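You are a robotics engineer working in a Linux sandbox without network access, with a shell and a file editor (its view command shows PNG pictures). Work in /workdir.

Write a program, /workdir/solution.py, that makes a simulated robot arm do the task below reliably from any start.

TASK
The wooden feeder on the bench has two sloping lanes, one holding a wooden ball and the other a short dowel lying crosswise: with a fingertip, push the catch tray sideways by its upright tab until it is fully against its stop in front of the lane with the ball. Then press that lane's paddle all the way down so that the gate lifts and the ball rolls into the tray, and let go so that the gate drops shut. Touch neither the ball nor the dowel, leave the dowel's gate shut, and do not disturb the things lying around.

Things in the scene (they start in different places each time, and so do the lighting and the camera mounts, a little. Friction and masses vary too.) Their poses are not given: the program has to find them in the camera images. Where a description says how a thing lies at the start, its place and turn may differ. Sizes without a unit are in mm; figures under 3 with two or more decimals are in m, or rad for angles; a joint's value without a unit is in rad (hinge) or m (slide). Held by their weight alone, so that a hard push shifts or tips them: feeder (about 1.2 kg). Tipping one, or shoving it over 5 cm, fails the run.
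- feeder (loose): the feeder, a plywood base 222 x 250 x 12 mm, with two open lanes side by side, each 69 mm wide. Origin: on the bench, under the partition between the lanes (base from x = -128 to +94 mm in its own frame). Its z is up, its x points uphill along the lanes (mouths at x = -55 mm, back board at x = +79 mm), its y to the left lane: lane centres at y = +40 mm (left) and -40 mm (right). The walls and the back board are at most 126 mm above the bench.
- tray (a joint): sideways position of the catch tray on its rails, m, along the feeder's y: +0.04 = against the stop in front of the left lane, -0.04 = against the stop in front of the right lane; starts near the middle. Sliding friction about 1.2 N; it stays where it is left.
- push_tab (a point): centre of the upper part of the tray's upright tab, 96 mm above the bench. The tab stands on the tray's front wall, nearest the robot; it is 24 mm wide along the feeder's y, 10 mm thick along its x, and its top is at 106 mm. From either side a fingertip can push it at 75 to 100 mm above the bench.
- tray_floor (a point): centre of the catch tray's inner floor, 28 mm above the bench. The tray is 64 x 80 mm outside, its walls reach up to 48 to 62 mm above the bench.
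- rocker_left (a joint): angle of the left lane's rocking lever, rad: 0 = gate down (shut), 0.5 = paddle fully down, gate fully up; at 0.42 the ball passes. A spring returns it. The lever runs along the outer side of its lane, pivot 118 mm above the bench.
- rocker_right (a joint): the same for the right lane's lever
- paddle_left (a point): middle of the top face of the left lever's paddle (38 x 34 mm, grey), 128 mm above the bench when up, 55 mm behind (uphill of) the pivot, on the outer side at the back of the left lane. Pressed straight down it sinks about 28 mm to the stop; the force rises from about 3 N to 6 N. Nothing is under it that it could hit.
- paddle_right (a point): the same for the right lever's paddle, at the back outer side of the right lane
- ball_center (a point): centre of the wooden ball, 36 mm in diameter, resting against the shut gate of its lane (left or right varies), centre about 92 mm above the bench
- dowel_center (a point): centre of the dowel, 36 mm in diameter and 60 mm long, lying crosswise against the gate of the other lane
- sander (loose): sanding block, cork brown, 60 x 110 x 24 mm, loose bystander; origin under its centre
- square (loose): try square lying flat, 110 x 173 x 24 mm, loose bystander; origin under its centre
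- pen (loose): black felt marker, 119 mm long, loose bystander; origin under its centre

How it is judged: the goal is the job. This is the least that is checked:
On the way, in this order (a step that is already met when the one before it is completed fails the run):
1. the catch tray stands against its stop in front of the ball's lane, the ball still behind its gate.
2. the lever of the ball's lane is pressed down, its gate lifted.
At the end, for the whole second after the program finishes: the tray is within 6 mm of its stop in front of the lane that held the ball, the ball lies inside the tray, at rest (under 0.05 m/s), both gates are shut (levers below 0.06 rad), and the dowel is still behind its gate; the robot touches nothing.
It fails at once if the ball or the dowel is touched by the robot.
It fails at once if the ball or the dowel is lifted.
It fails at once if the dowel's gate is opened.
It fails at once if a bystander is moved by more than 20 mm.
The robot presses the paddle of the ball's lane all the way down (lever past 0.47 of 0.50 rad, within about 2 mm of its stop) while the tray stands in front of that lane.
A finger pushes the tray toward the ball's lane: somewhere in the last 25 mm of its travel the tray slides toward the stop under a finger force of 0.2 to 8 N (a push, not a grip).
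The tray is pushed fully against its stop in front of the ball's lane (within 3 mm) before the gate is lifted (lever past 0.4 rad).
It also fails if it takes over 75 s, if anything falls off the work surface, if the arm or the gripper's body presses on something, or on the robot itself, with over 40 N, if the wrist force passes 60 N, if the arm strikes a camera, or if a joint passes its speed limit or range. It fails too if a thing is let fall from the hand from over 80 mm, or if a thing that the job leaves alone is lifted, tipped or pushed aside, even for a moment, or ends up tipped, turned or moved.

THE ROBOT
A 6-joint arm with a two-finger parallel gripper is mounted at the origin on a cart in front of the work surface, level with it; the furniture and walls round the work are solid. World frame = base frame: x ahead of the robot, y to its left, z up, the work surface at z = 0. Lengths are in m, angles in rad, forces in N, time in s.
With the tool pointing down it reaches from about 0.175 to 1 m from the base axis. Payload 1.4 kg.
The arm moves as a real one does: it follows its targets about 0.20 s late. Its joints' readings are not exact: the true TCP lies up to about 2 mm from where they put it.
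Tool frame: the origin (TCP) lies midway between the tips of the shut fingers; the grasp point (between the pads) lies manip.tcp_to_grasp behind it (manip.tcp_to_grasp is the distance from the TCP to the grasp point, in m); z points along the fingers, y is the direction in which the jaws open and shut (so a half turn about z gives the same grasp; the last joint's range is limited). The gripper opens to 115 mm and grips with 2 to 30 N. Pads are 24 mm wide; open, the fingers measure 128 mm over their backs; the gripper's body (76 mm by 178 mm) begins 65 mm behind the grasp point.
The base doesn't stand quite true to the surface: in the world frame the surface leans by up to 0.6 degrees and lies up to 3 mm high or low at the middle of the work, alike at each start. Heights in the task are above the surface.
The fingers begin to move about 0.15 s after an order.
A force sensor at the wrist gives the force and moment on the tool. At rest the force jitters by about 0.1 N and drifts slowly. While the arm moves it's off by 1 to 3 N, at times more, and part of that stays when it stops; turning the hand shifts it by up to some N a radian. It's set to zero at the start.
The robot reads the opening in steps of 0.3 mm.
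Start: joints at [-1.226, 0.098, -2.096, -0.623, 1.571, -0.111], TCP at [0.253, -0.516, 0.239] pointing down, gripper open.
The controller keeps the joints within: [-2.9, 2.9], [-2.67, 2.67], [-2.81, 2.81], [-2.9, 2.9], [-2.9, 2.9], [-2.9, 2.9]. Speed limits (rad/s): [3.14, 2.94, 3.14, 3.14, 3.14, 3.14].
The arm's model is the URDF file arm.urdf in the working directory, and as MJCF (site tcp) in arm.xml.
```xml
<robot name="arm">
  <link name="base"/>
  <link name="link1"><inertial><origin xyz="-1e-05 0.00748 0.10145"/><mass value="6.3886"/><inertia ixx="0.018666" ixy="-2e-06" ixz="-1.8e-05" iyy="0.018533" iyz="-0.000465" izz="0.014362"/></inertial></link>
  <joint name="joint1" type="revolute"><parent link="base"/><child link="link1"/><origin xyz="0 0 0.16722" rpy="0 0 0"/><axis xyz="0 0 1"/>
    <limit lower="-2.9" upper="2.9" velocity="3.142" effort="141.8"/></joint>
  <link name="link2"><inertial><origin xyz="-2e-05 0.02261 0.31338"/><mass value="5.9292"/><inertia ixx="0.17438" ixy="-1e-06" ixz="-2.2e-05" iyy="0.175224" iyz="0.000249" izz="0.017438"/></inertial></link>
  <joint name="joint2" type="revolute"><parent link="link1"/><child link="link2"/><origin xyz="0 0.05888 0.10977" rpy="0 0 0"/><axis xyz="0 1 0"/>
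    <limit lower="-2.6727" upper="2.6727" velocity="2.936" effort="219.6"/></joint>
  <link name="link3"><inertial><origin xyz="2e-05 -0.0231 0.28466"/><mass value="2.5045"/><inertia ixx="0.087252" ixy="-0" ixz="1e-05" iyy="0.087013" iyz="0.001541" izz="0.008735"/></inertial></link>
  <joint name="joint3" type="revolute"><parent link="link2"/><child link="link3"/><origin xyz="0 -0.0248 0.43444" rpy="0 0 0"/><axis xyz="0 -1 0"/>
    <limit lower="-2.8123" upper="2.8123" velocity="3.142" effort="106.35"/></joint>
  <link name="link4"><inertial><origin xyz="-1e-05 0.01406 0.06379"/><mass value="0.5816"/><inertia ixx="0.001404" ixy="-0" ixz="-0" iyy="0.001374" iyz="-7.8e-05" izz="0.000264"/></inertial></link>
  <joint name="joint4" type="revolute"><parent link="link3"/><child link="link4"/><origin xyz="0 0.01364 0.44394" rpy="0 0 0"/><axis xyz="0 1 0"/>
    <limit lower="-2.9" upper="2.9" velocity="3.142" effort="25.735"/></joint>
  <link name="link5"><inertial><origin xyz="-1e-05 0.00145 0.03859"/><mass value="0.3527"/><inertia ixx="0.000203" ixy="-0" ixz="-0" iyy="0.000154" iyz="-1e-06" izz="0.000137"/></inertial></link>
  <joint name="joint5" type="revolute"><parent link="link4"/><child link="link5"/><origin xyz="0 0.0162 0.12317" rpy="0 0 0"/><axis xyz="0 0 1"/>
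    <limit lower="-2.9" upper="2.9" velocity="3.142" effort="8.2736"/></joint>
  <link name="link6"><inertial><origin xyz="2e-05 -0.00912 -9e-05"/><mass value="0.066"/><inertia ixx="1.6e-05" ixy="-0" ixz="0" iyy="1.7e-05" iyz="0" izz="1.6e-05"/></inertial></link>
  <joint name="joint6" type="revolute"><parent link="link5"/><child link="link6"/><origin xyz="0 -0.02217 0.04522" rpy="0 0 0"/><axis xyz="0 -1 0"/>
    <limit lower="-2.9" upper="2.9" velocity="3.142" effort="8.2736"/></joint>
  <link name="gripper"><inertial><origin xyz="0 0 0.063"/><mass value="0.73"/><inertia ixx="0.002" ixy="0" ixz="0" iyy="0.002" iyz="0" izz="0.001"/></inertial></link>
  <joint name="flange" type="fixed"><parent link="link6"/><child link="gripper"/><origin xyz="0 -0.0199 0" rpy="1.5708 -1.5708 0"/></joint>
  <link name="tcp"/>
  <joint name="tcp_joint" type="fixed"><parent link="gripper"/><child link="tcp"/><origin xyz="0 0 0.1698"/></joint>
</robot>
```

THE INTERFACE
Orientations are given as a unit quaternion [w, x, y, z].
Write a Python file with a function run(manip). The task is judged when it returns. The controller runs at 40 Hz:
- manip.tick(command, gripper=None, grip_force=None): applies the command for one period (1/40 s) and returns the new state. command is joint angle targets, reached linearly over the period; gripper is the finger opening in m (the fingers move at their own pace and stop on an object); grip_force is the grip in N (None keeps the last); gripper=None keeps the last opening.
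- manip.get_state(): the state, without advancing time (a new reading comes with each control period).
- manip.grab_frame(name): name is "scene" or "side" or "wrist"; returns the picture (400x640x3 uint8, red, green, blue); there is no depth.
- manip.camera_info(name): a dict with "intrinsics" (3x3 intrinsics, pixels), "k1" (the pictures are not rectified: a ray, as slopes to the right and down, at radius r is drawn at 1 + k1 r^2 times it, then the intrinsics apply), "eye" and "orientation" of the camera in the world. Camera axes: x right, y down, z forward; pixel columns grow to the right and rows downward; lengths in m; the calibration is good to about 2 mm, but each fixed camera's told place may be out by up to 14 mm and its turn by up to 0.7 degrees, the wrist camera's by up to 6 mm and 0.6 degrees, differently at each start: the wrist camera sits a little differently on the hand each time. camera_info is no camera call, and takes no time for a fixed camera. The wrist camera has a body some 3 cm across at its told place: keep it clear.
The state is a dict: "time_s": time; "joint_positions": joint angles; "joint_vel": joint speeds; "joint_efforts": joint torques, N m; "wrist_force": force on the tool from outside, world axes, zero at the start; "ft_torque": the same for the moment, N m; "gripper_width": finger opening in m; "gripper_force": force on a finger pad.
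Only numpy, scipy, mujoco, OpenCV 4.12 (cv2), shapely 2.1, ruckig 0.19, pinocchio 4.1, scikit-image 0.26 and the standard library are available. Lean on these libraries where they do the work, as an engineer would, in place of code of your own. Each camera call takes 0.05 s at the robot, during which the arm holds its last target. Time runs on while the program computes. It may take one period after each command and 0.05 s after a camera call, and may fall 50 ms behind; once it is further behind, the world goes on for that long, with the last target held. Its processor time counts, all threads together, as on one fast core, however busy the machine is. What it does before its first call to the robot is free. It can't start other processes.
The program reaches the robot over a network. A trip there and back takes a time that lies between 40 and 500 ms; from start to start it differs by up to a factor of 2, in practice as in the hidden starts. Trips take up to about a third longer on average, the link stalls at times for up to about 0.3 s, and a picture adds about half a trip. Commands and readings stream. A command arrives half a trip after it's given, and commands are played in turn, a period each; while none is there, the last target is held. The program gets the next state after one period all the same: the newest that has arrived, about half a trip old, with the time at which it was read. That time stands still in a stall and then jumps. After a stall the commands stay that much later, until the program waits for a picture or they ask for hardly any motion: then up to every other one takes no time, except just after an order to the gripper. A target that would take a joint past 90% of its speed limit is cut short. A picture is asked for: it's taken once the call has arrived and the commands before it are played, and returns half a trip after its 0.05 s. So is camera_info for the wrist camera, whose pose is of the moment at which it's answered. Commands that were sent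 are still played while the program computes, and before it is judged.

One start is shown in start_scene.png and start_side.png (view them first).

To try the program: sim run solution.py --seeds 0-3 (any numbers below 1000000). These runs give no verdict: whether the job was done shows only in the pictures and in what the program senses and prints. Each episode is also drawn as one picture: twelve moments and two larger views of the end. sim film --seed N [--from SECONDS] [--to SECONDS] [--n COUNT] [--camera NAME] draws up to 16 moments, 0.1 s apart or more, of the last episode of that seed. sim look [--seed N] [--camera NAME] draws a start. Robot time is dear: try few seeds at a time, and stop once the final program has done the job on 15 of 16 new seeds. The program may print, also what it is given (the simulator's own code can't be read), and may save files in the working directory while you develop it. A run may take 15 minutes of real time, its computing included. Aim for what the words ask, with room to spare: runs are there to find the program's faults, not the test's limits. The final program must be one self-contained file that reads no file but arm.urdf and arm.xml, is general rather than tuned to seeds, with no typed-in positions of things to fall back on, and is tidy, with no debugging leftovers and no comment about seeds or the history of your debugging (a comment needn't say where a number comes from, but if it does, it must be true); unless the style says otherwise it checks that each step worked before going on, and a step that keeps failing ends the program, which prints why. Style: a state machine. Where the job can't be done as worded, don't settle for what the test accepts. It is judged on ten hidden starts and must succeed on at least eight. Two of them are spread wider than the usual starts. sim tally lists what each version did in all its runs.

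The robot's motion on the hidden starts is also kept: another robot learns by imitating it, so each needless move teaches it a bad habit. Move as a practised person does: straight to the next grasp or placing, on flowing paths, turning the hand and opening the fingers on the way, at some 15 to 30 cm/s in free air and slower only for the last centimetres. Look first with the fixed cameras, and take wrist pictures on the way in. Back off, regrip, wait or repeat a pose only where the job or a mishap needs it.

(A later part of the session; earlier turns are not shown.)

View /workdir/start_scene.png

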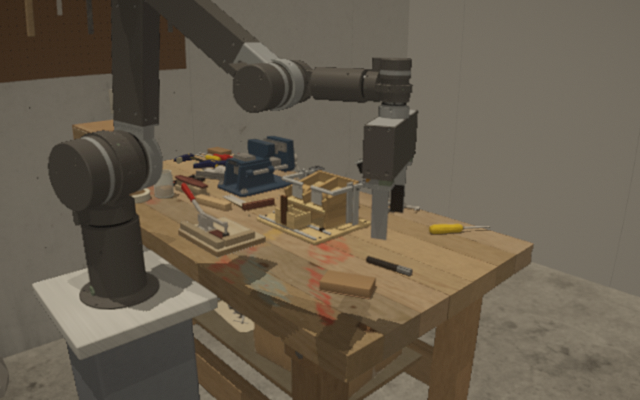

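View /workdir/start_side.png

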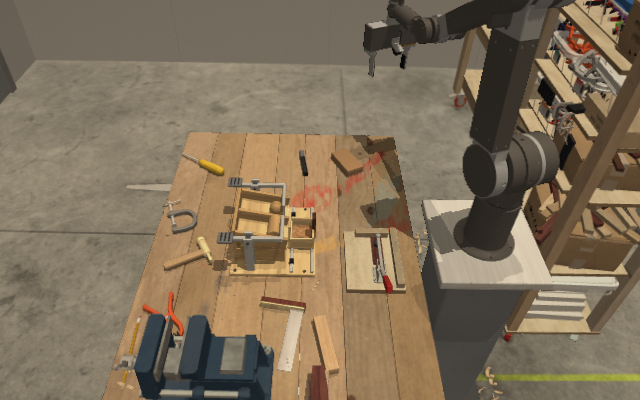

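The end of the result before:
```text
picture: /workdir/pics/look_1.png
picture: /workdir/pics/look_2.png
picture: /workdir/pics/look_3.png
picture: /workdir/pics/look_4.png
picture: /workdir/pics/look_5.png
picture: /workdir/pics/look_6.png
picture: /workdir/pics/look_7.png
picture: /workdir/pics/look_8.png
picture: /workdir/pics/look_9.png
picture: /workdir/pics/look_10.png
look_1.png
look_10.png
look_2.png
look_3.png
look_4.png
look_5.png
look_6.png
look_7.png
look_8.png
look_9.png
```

```bash
cd /workdir; python -c "
import cv2,numpy as np
ims=[cv2.imread(f'pics/look_{i}.png') for i in range(1,11)]
print([i.shape for i in ims])
ims=[cv2.resize(i,(640,400)) for i in ims]
cv2.imwrite('/tmp/m.png',np.vstack([np.hstack(ims[i:i+3]) for i in (0,3,6)]))"
```

View /tmp/m.png

```text
[(400, 640, 3), (400, 640, 3), (400, 640, 3), (400, 640, 3), (400, 640, 3), (400, 640, 3), (400, 640, 3), (400, 640, 3), (400, 640, 3), (400, 640, 3)]
```

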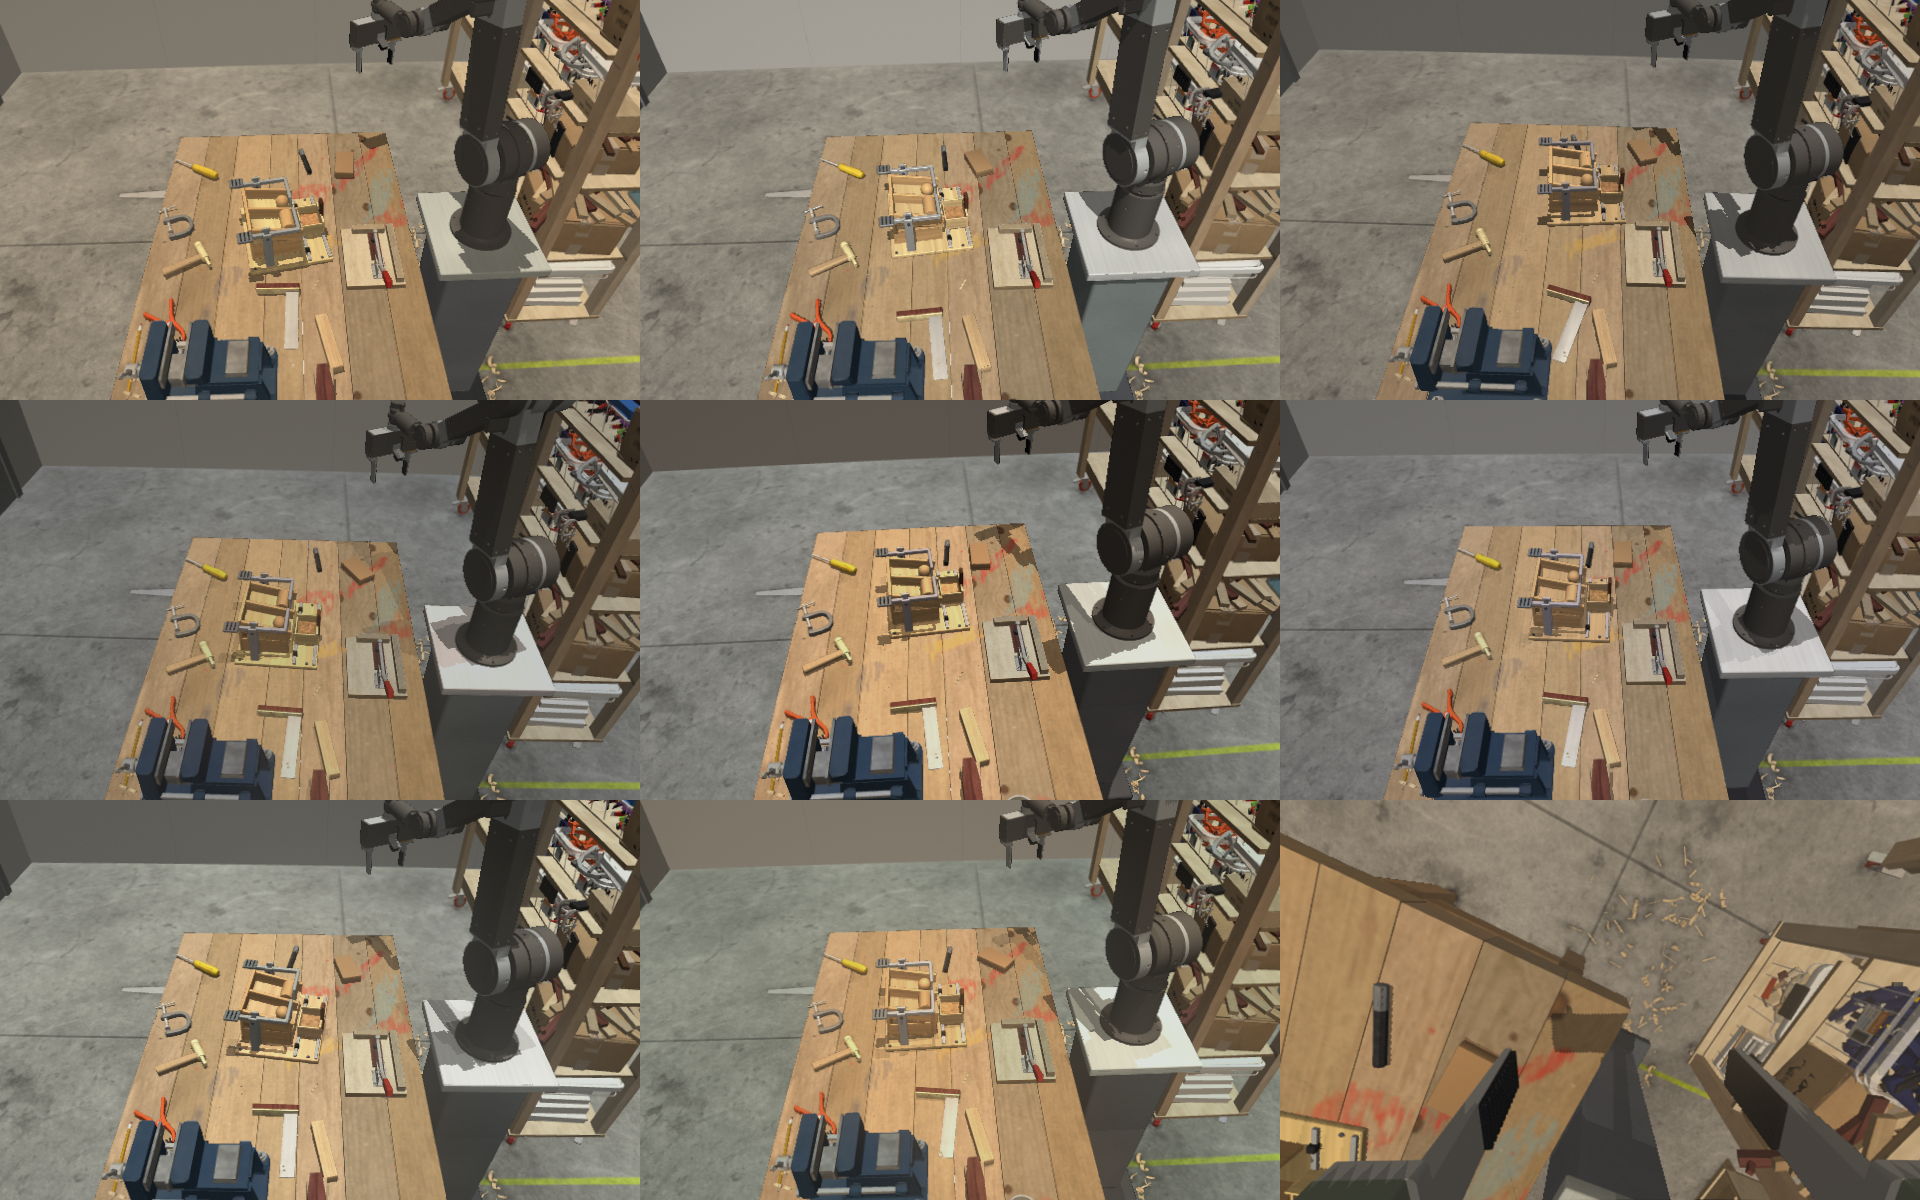

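```bash
cd /workdir; mkdir -p dev data; cat > dev/probe0.py <<'E'
import numpy as np, pickle, time, os
def run(manip):
    d={}
    s=manip.get_state(); print(s)
    for n in ('side','scene','wrist'):
        t=manip.get_state()['time_s']
        d[n]=(manip.grab_frame(n),manip.camera_info(n)); print(n,d[n][1],t,manip.get_state()['time_s'])
    d['state']=s
    print(manip.tcp_to_grasp,[a for a in dir(manip) if a[0]!='_'])
    k=len([f for f in os.listdir('/workdir/data') if f.startswith('p0_')])
    pickle.dump(d,open(f'/workdir/data/p0_{k}_{time.time_ns()}.pkl','wb'))
E
sim run dev/probe0.py --seeds 0-1; ls data
```

```text
seed 0: ran (2.83 s)
  peaks (forces smoothed over 0.04 s; joint_speed as a share of its limit): {'wrist_N': 0.03, 'joint_speed': 0.0}
  printed:
    {'time_s': 0.0, 'joint_positions': array([-1.22641053,  0.09791342, -2.0957032 , -0.62241514,  1.5708029 ,
           -0.11143277]), 'joint_vel': array([ 5.18665955e-04, -1.71110561e-04, -2.70317633e-04, -3.10771918e-04,
           -7.35104984e-04,  4.26371550e-05]), 'joint_efforts': array([-3.91373656e-02, -2.11033662e+01,  1.52313753e+01, -2.30639422e+00,
           -1.11216483e-02,  1.23807439e-02]), 'wrist_force': array([0., 0., 0.]), 'ft_torque': array([-3.69365339e-05, -5.19708832e-04,  3.14377277e-04]), 'gripper_force': 0.0, 'gripper_width': 0.115236}
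    side {'intrinsics': array([[486.71476943,   0.        , 311.64826583],
           [  0.        , 486.71476943, 195.65413725],
           [  0.        ,   0.        ,   1.        ]]), 'k1': -0.03761032434327233, 'eye': array([0.48726877, 0.93400468, 0.9835732 ]), 'orientation': array([ 3.19581012e-04,  1.14049689e-02,  9.13397253e-01, -4.06909428e-01])} 0.0 0.2667
    scene {'intrinsics': array([[504.14143123,   0.        , 310.26629689],
           [  0.        , 504.14143123, 196.14646695],
           [  0.        ,   0.        ,   1.        ]]), 'k1': -0.1425847284960479, 'eye': array([-0.34558198, -1.0073919 ,  0.49563261]), 'orientation': array([-0.55972067,  0.74913073, -0.29337989,  0.19860554])} 0.2667 0.7167
    wrist {'intrinsics': array([[300.96713708,   0.        , 315.96685558],
           [  0.        , 300.96713708, 201.86900855],
           [  0.        ,   0.        ,   1.        ]]), 'k1': 0.01841580031597706, 'eye': array([ 0.30447932, -0.58310833,  0.38841109]), 'orientation': array([-0.03445192, -0.22305429,  0.96232883,  0.15160166])} 0.7167 1.3833
    0.0115 ['IKError', 'camera_info', 'get_state', 'grab_frame', 'tcp_to_grasp', 'tick']
seed 1: ran (2.67 s)
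  peaks (forces smoothed over 0.04 s; joint_speed as a share of its limit): {'wrist_N': 0.03, 'joint_speed': 0.0}
  printed:
    {'time_s': 0.0, 'joint_positions': array([-1.22639519,  0.09792747, -2.09572458, -0.6224304 ,  1.57080723,
           -0.11139222]), 'joint_vel': array([ 6.07454722e-05,  1.51691443e-04, -1.72651089e-04, -6.27338631e-05,
            5.39144783e-04,  6.20427645e-04]), 'joint_efforts': array([ -0.03241057, -21.14404304,  15.24672818,  -2.30178752,
             0.0231566 ,   0.02885955]), 'wrist_force': array([0., 0., 0.]), 'ft_torque': array([0.00602372, 0.00401558, 0.0022698 ]), 'gripper_force': 0.0, 'gripper_width': 0.115236}
    side {'intrinsics': array([[486.71476943,   0.        , 311.64826583],
           [  0.        , 486.71476943, 195.65413725],
           [  0.        ,   0.        ,   1.        ]]), 'k1': -0.03761032434327233, 'eye': array([0.50492471, 0.93821342, 1.00783825]), 'orientation': array([-0.00390303,  0.0204013 ,  0.91484622, -0.40326783])} 0.0 0.25
    scene {'intrinsics': array([[504.14143123,   0.        , 310.26629689],
           [  0.        , 504.14143123, 196.14646695],
           [  0.        ,   0.        ,   1.        ]]), 'k1': -0.1425847284960479, 'eye': array([-0.32591936, -0.98668025,  0.49071971]), 'orientation': array([-0.5558286 ,  0.7535519 , -0.28202146,  0.2089928 ])} 0.25 0.6667
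    wrist {'intrinsics': array([[300.96713708,   0.        , 315.96685558],
           [  0.        , 300.96713708, 201.86900855],
           [  0.        ,   0.        ,   1.        ]]), 'k1': 0.01841580031597706, 'eye': array([ 0.30447809, -0.58310829,  0.38840358]), 'orientation': array([-0.03445214, -0.22305412,  0.9623289 ,  0.15160147])} 0.6667 1.2667
    0.0115 ['IKError', 'camera_info', 'get_state', 'grab_frame', 'tcp_to_grasp', 'tick']
2 run
p0_0_1799213826760676825.pkl
p0_1_1799213828147686422.pkl
```

```bash
cd /workdir; cat > dev/a.py <<'E'
import pickle,glob,numpy as np,mujoco,cv2
from scipy.spatial.transform import Rotation as R
np.set_printoptions(precision=4,suppress=True)
m=mujoco.MjModel.from_xml_path('arm.xml');dd=mujoco.MjData(m)
for f in sorted(glob.glob('data/p0*')):
    d=pickle.load(open(f,'rb'))
    dd.qpos[:]=d['state']['joint_positions'];mujoco.mj_kinematics(m,dd)
    p=dd.site_xpos[0];Rt=dd.site_xmat[0].reshape(3,3)
    c=d['wrist'][1];Rc=R.from_quat(c['orientation'],scalar_first=True).as_matrix()
    print(p,Rt,Rt.T@(c['eye']-p),Rt.T@Rc,sep='\n')
    c=d['side'][1];Rc=R.from_quat(c['orientation'],scalar_first=True).as_matrix()
    for uv,z in (((235,182),.128),((225,238),.128),((230,274),.012),((314,274),.012),((314,214),.106)):
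        r=Rc@np.linalg.solve(c['intrinsics'],[*uv,1]);print(c['eye']+r*(z-c['eye'][2])/r[2])
    cv2.imwrite('/tmp/w.png',np.hstack([d['wrist'][0],d['side'][0]])[...,::-1]) if 'p0_0' in f else 0
E
python dev/a.py
```

View /tmp/w.png

```text
[ 0.2531 -0.5162  0.2384]
[[ 0.4402 -0.8979 -0.0001]
 [-0.8979 -0.4402  0.0004]
 [-0.0004 -0.0001 -1.    ]]
[ 0.0826 -0.0167 -0.15  ]
[[-0.0005 -0.9518 -0.3067]
 [ 1.     -0.0001 -0.0013]
 [ 0.0013 -0.3067  0.9518]]
[ 0.684  -0.0905  0.128 ]
[0.6926 0.1192 0.128 ]
[0.6929 0.1385 0.012 ]
[0.4762 0.1489 0.012 ]
[0.4701 0.0242 0.106 ]
[ 0.2531 -0.5162  0.2384]
[[ 0.4402 -0.8979 -0.0001]
 [-0.8979 -0.4402  0.0004]
 [-0.0004 -0.0001 -1.    ]]
[ 0.0826 -0.0167 -0.15  ]
[[-0.0005 -0.9518 -0.3068]
 [ 1.     -0.0001 -0.0014]
 [ 0.0013 -0.3068  0.9518]]
[ 0.6833 -0.0789  0.128 ]
[0.6873 0.1286 0.128 ]
[0.6878 0.1448 0.012 ]
[0.4748 0.1508 0.012 ]
[0.4712 0.0298 0.106 ]
```

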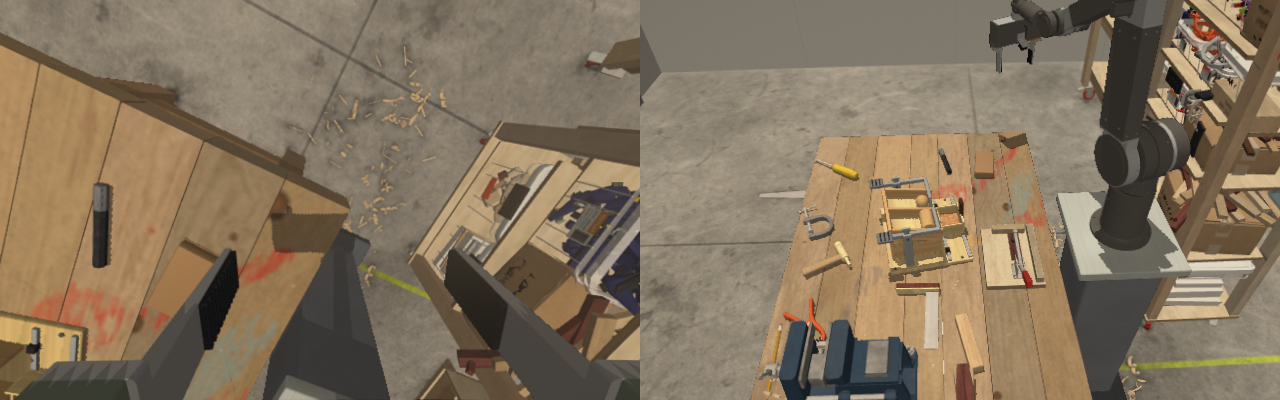

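```bash
cd /workdir; cat > dev/probe1.py <<'E'
import numpy as np, pickle, time, mujoco
from scipy.spatial.transform import Rotation as R
m=mujoco.MjModel.from_xml_path('/workdir/arm.xml');dd=mujoco.MjData(m)
def fk(q):
    dd.qpos[:]=q;mujoco.mj_kinematics(m,dd);mujoco.mj_comPos(m,dd)
    return dd.site_xpos[0].copy(),dd.site_xmat[0].reshape(3,3).copy()
def ik(p,Rt,q):
    q=q.copy();J=np.zeros((6,6))
    for i in range(100):
        a,B=fk(q);e=np.r_[p-a,R.from_matrix(Rt@B.T).as_rotvec()]
        mujoco.mj_jacSite(m,dd,J[:3],J[3:],0);q+=np.clip(np.linalg.solve(J,e),-.2,.2)
    return q
def rot(yaw,pitch=0,roll=0): return R.from_euler('ZYX',[yaw,pitch,roll]).as_matrix()@np.diag([1,-1,-1.])
def run(manip):
    q=manip.get_state()['joint_positions'].copy();out=[];log=[]
    fixed={n:(manip.grab_frame(n),manip.camera_info(n)) for n in ('side','scene')}
    V=[((.50,-.02,.32),rot(0)),((.48,.025,.24),rot(0,-.25)),((.58,.025,.25),rot(0)),((.64,.11,.2),rot(0)),((.48,.025,.17),rot(0)),
       ((.42,.025,.2),rot(0,-.8)),((.60,-.12,.22),rot(0,0,.6)),((.60,.17,.22),rot(0,0,-.6)),((.6,.025,.28),rot(1.57)),((.55,.025,.30),rot(0))]
    for p,Rt in V:
        q1=ik(np.array(p),Rt,q);n=int(40*max(1.2,np.abs(q1-q).max()*1.6))
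        for i in range(1,n+31):
            t=min(i/n,1);c=q+(q1-q)*(10*t**3-15*t**4+6*t**5);s=manip.tick(c,gripper=0.);log.append((c,s))
        q=q1;im=manip.grab_frame('wrist');ci=manip.camera_info('wrist');out.append((im,ci,manip.get_state(),q))
    pickle.dump((fixed,out,log),open('/workdir/data/survey.pkl','wb'))
E
sim run dev/probe1.py --seeds 0; python -c "
import pickle,cv2,numpy as np
f,o,l=pickle.load(open('data/survey.pkl','rb'))
ims=[x[0] for x in o]+[f['side'][0],f['scene'][0]]
for i,im in enumerate(ims): cv2.imwrite(f'/tmp/v{i}.png',cv2.resize(im[...,::-1],None,fx=3,fy=3,interpolation=cv2.INTER_CUBIC))
cv2.imwrite('/tmp/m.png',np.vstack([np.hstack(ims[i:i+3]) for i in (0,3,6,9)])[...,::-1])"
```

View /tmp/m.png

```text
seed 0: ran (36.59 s)
  peaks (forces smoothed over 0.04 s; joint_speed as a share of its limit): {'wrist_N': 5.38, 'joint_speed': 0.37}
seed 0 drawn, picture: /workdir/pics/film_3_0.png
1 run
```

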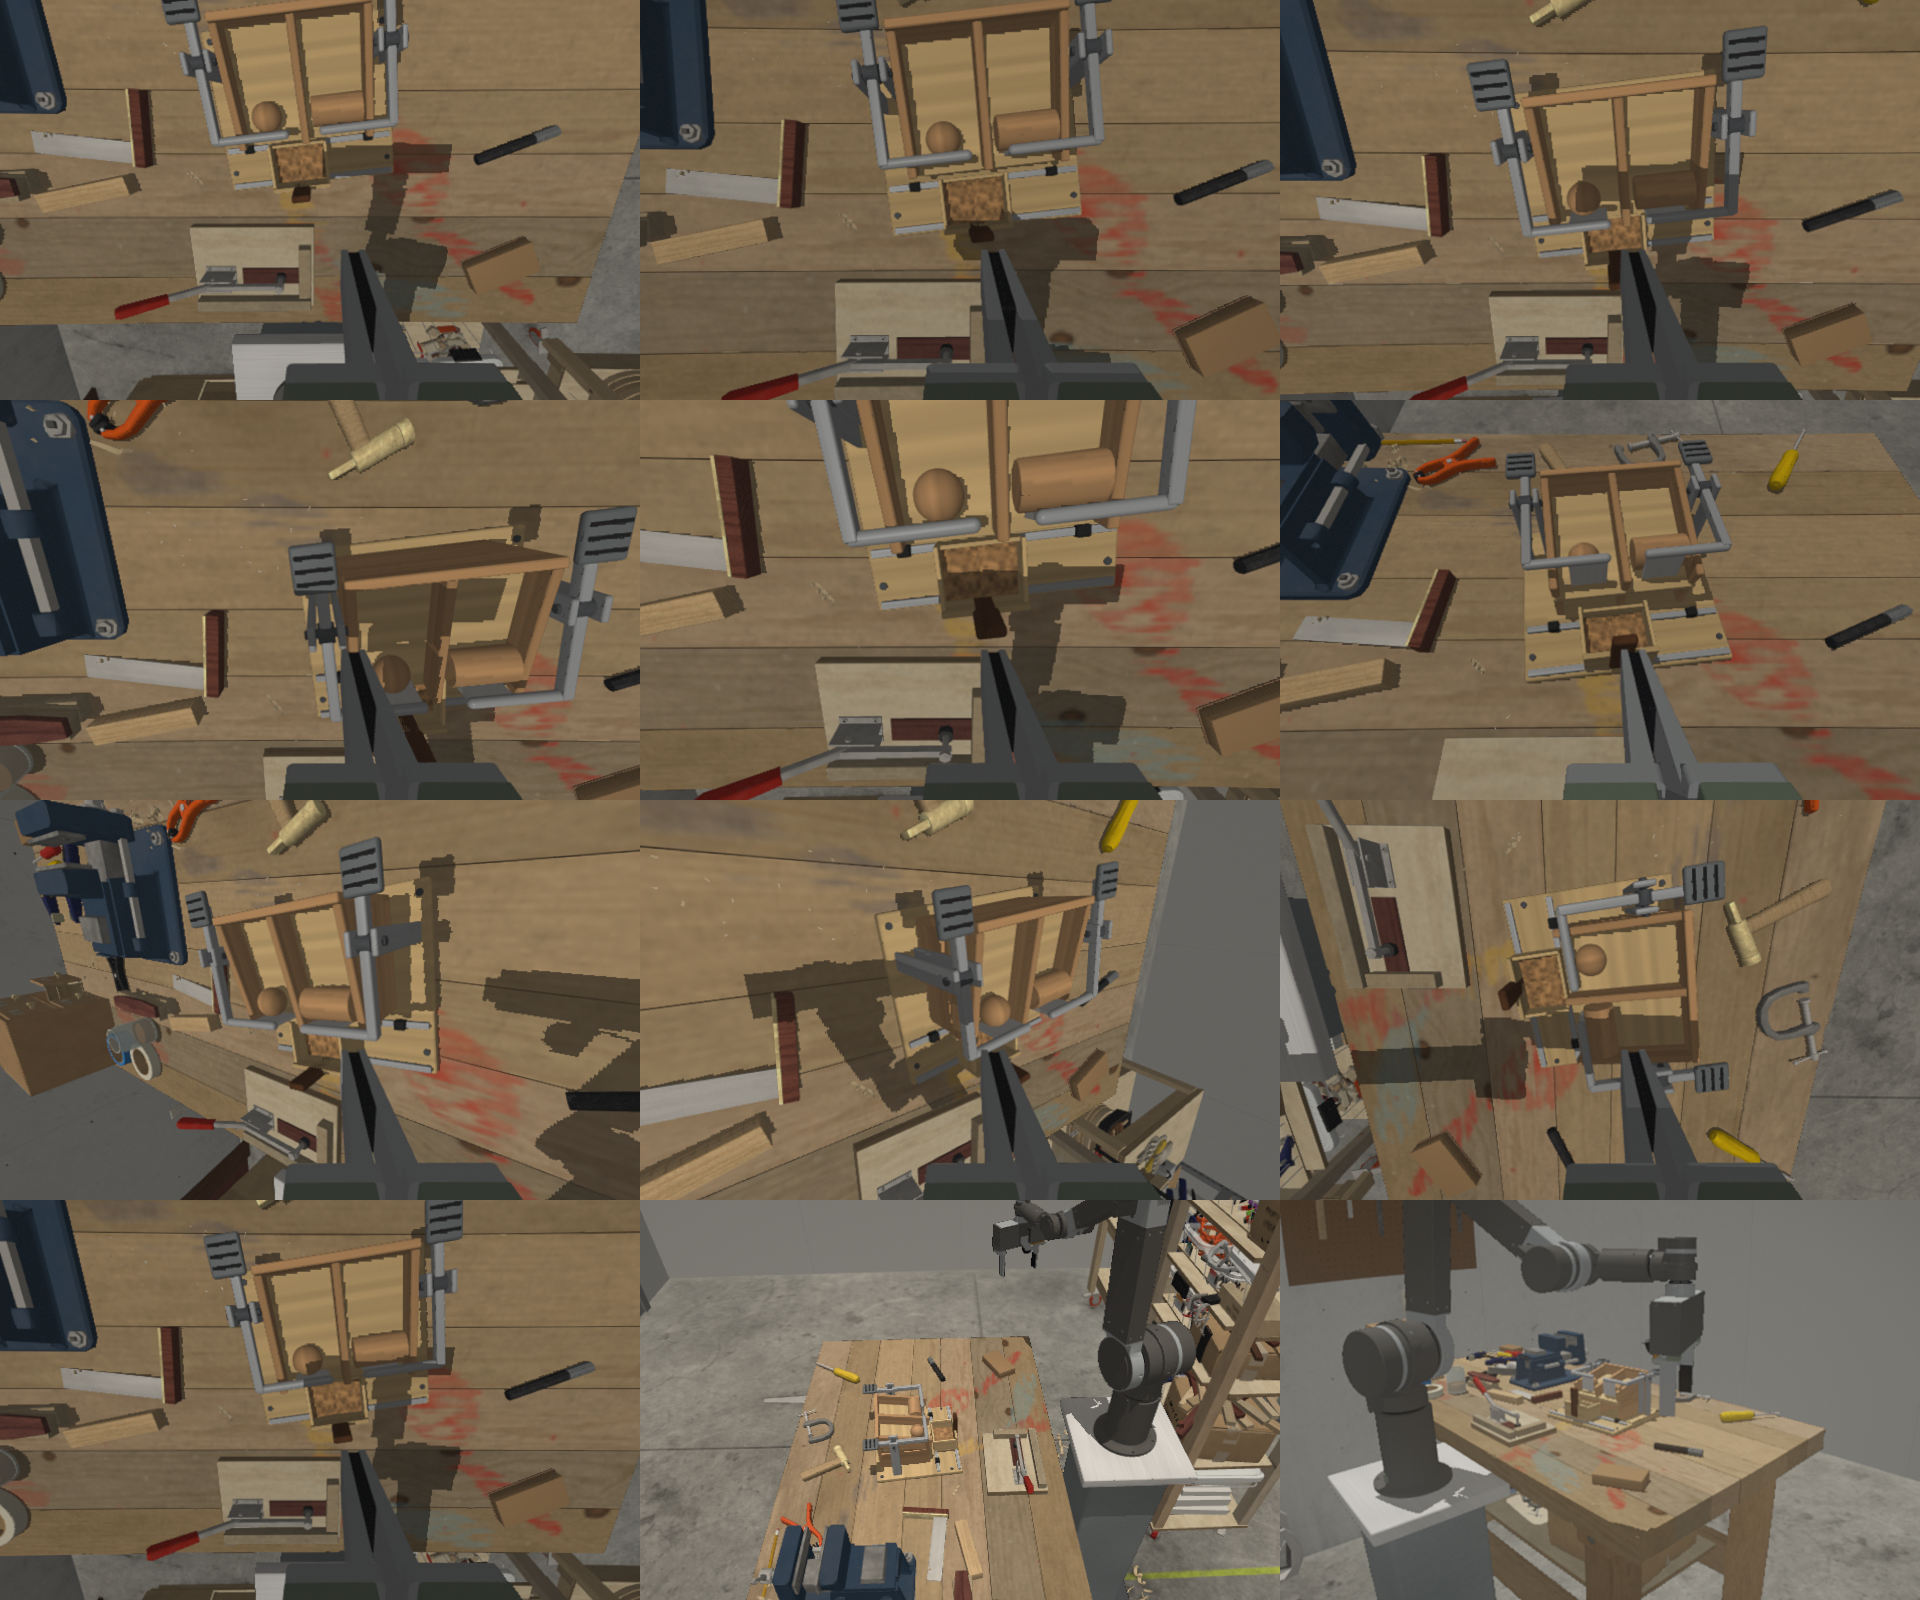

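```bash
cd /workdir; python -c "
import pickle,cv2,numpy as np
f,o,l=pickle.load(open('data/survey.pkl','rb'))
for i,(x,y) in {2:(170,10),5:(190,20),8:(190,40),6:(160,20),3:(270,90),4:(180,0)}.items():
    im=o[i][0][y:y+290,x:x+370,::-1]
    im=cv2.resize(im,None,fx=4,fy=4,interpolation=cv2.INTER_CUBIC)
    cv2.imwrite(f'/tmp/z{i}.png',np.clip(im*1.4,0,255))"
```

View /tmp/z2.png

View /tmp/z5.png

View /tmp/z8.png

View /tmp/z6.png

View /tmp/z4.png

```text
[ WARN:0@0.094] global loadsave.cpp:1063 imwrite_ Unsupported depth image for selected encoder is fallbacked to CV_8U.
```

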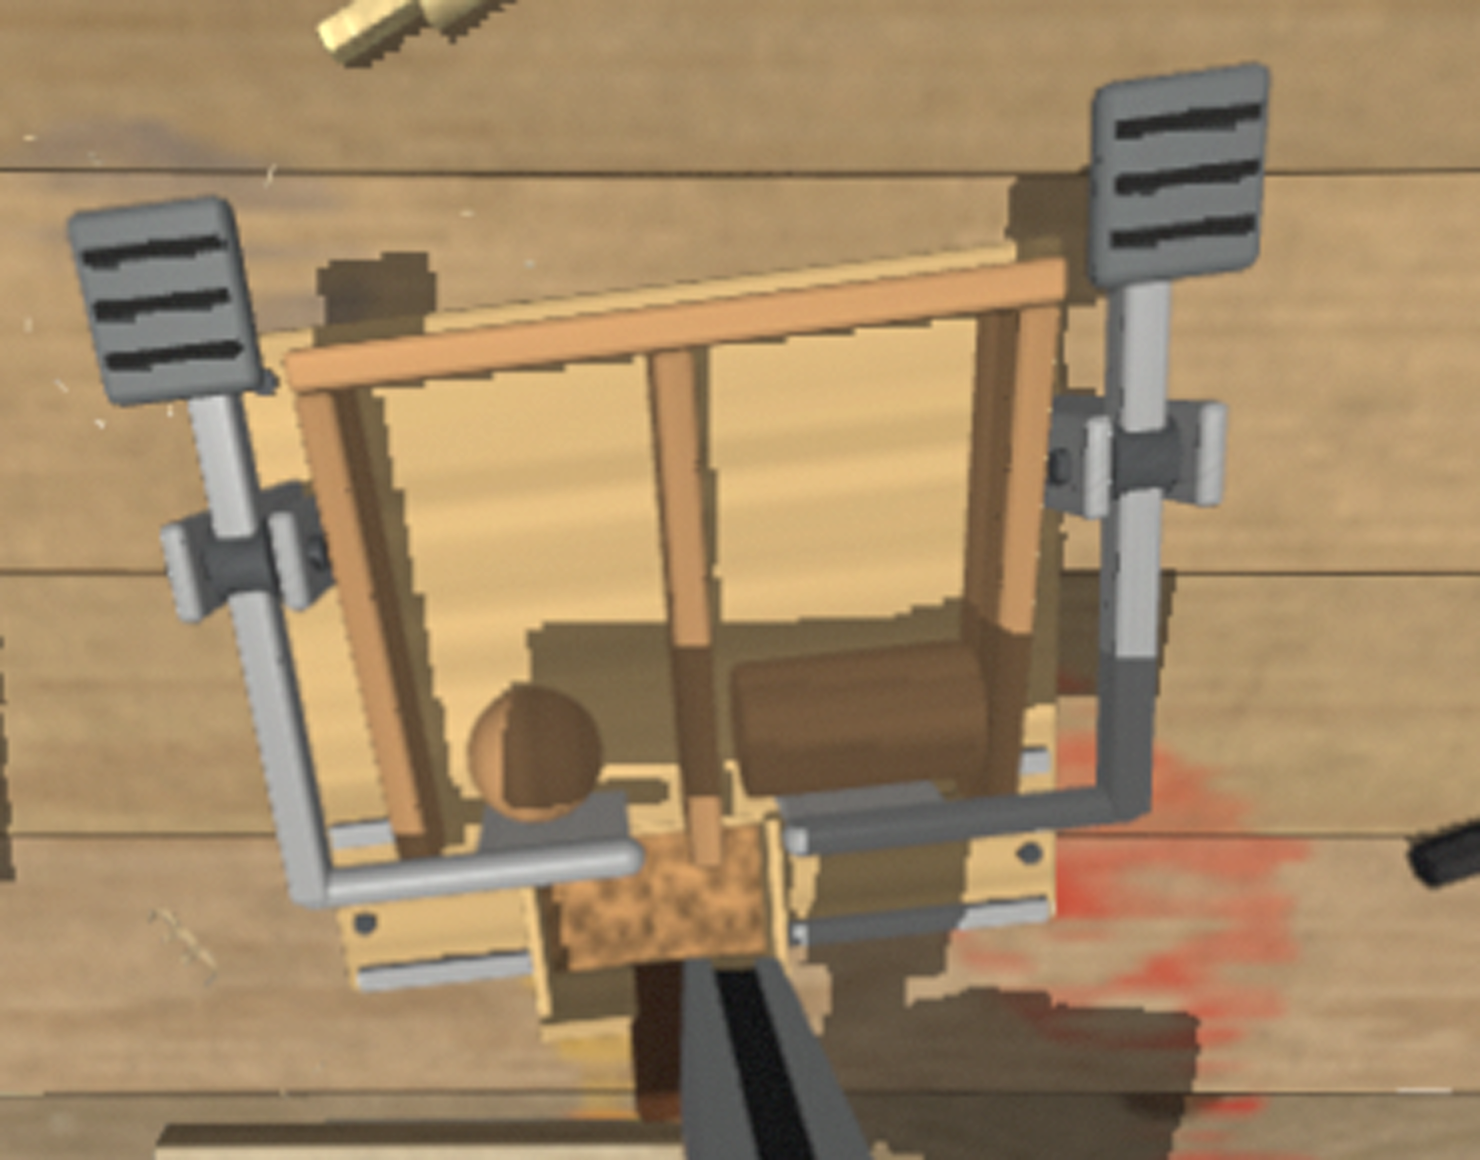

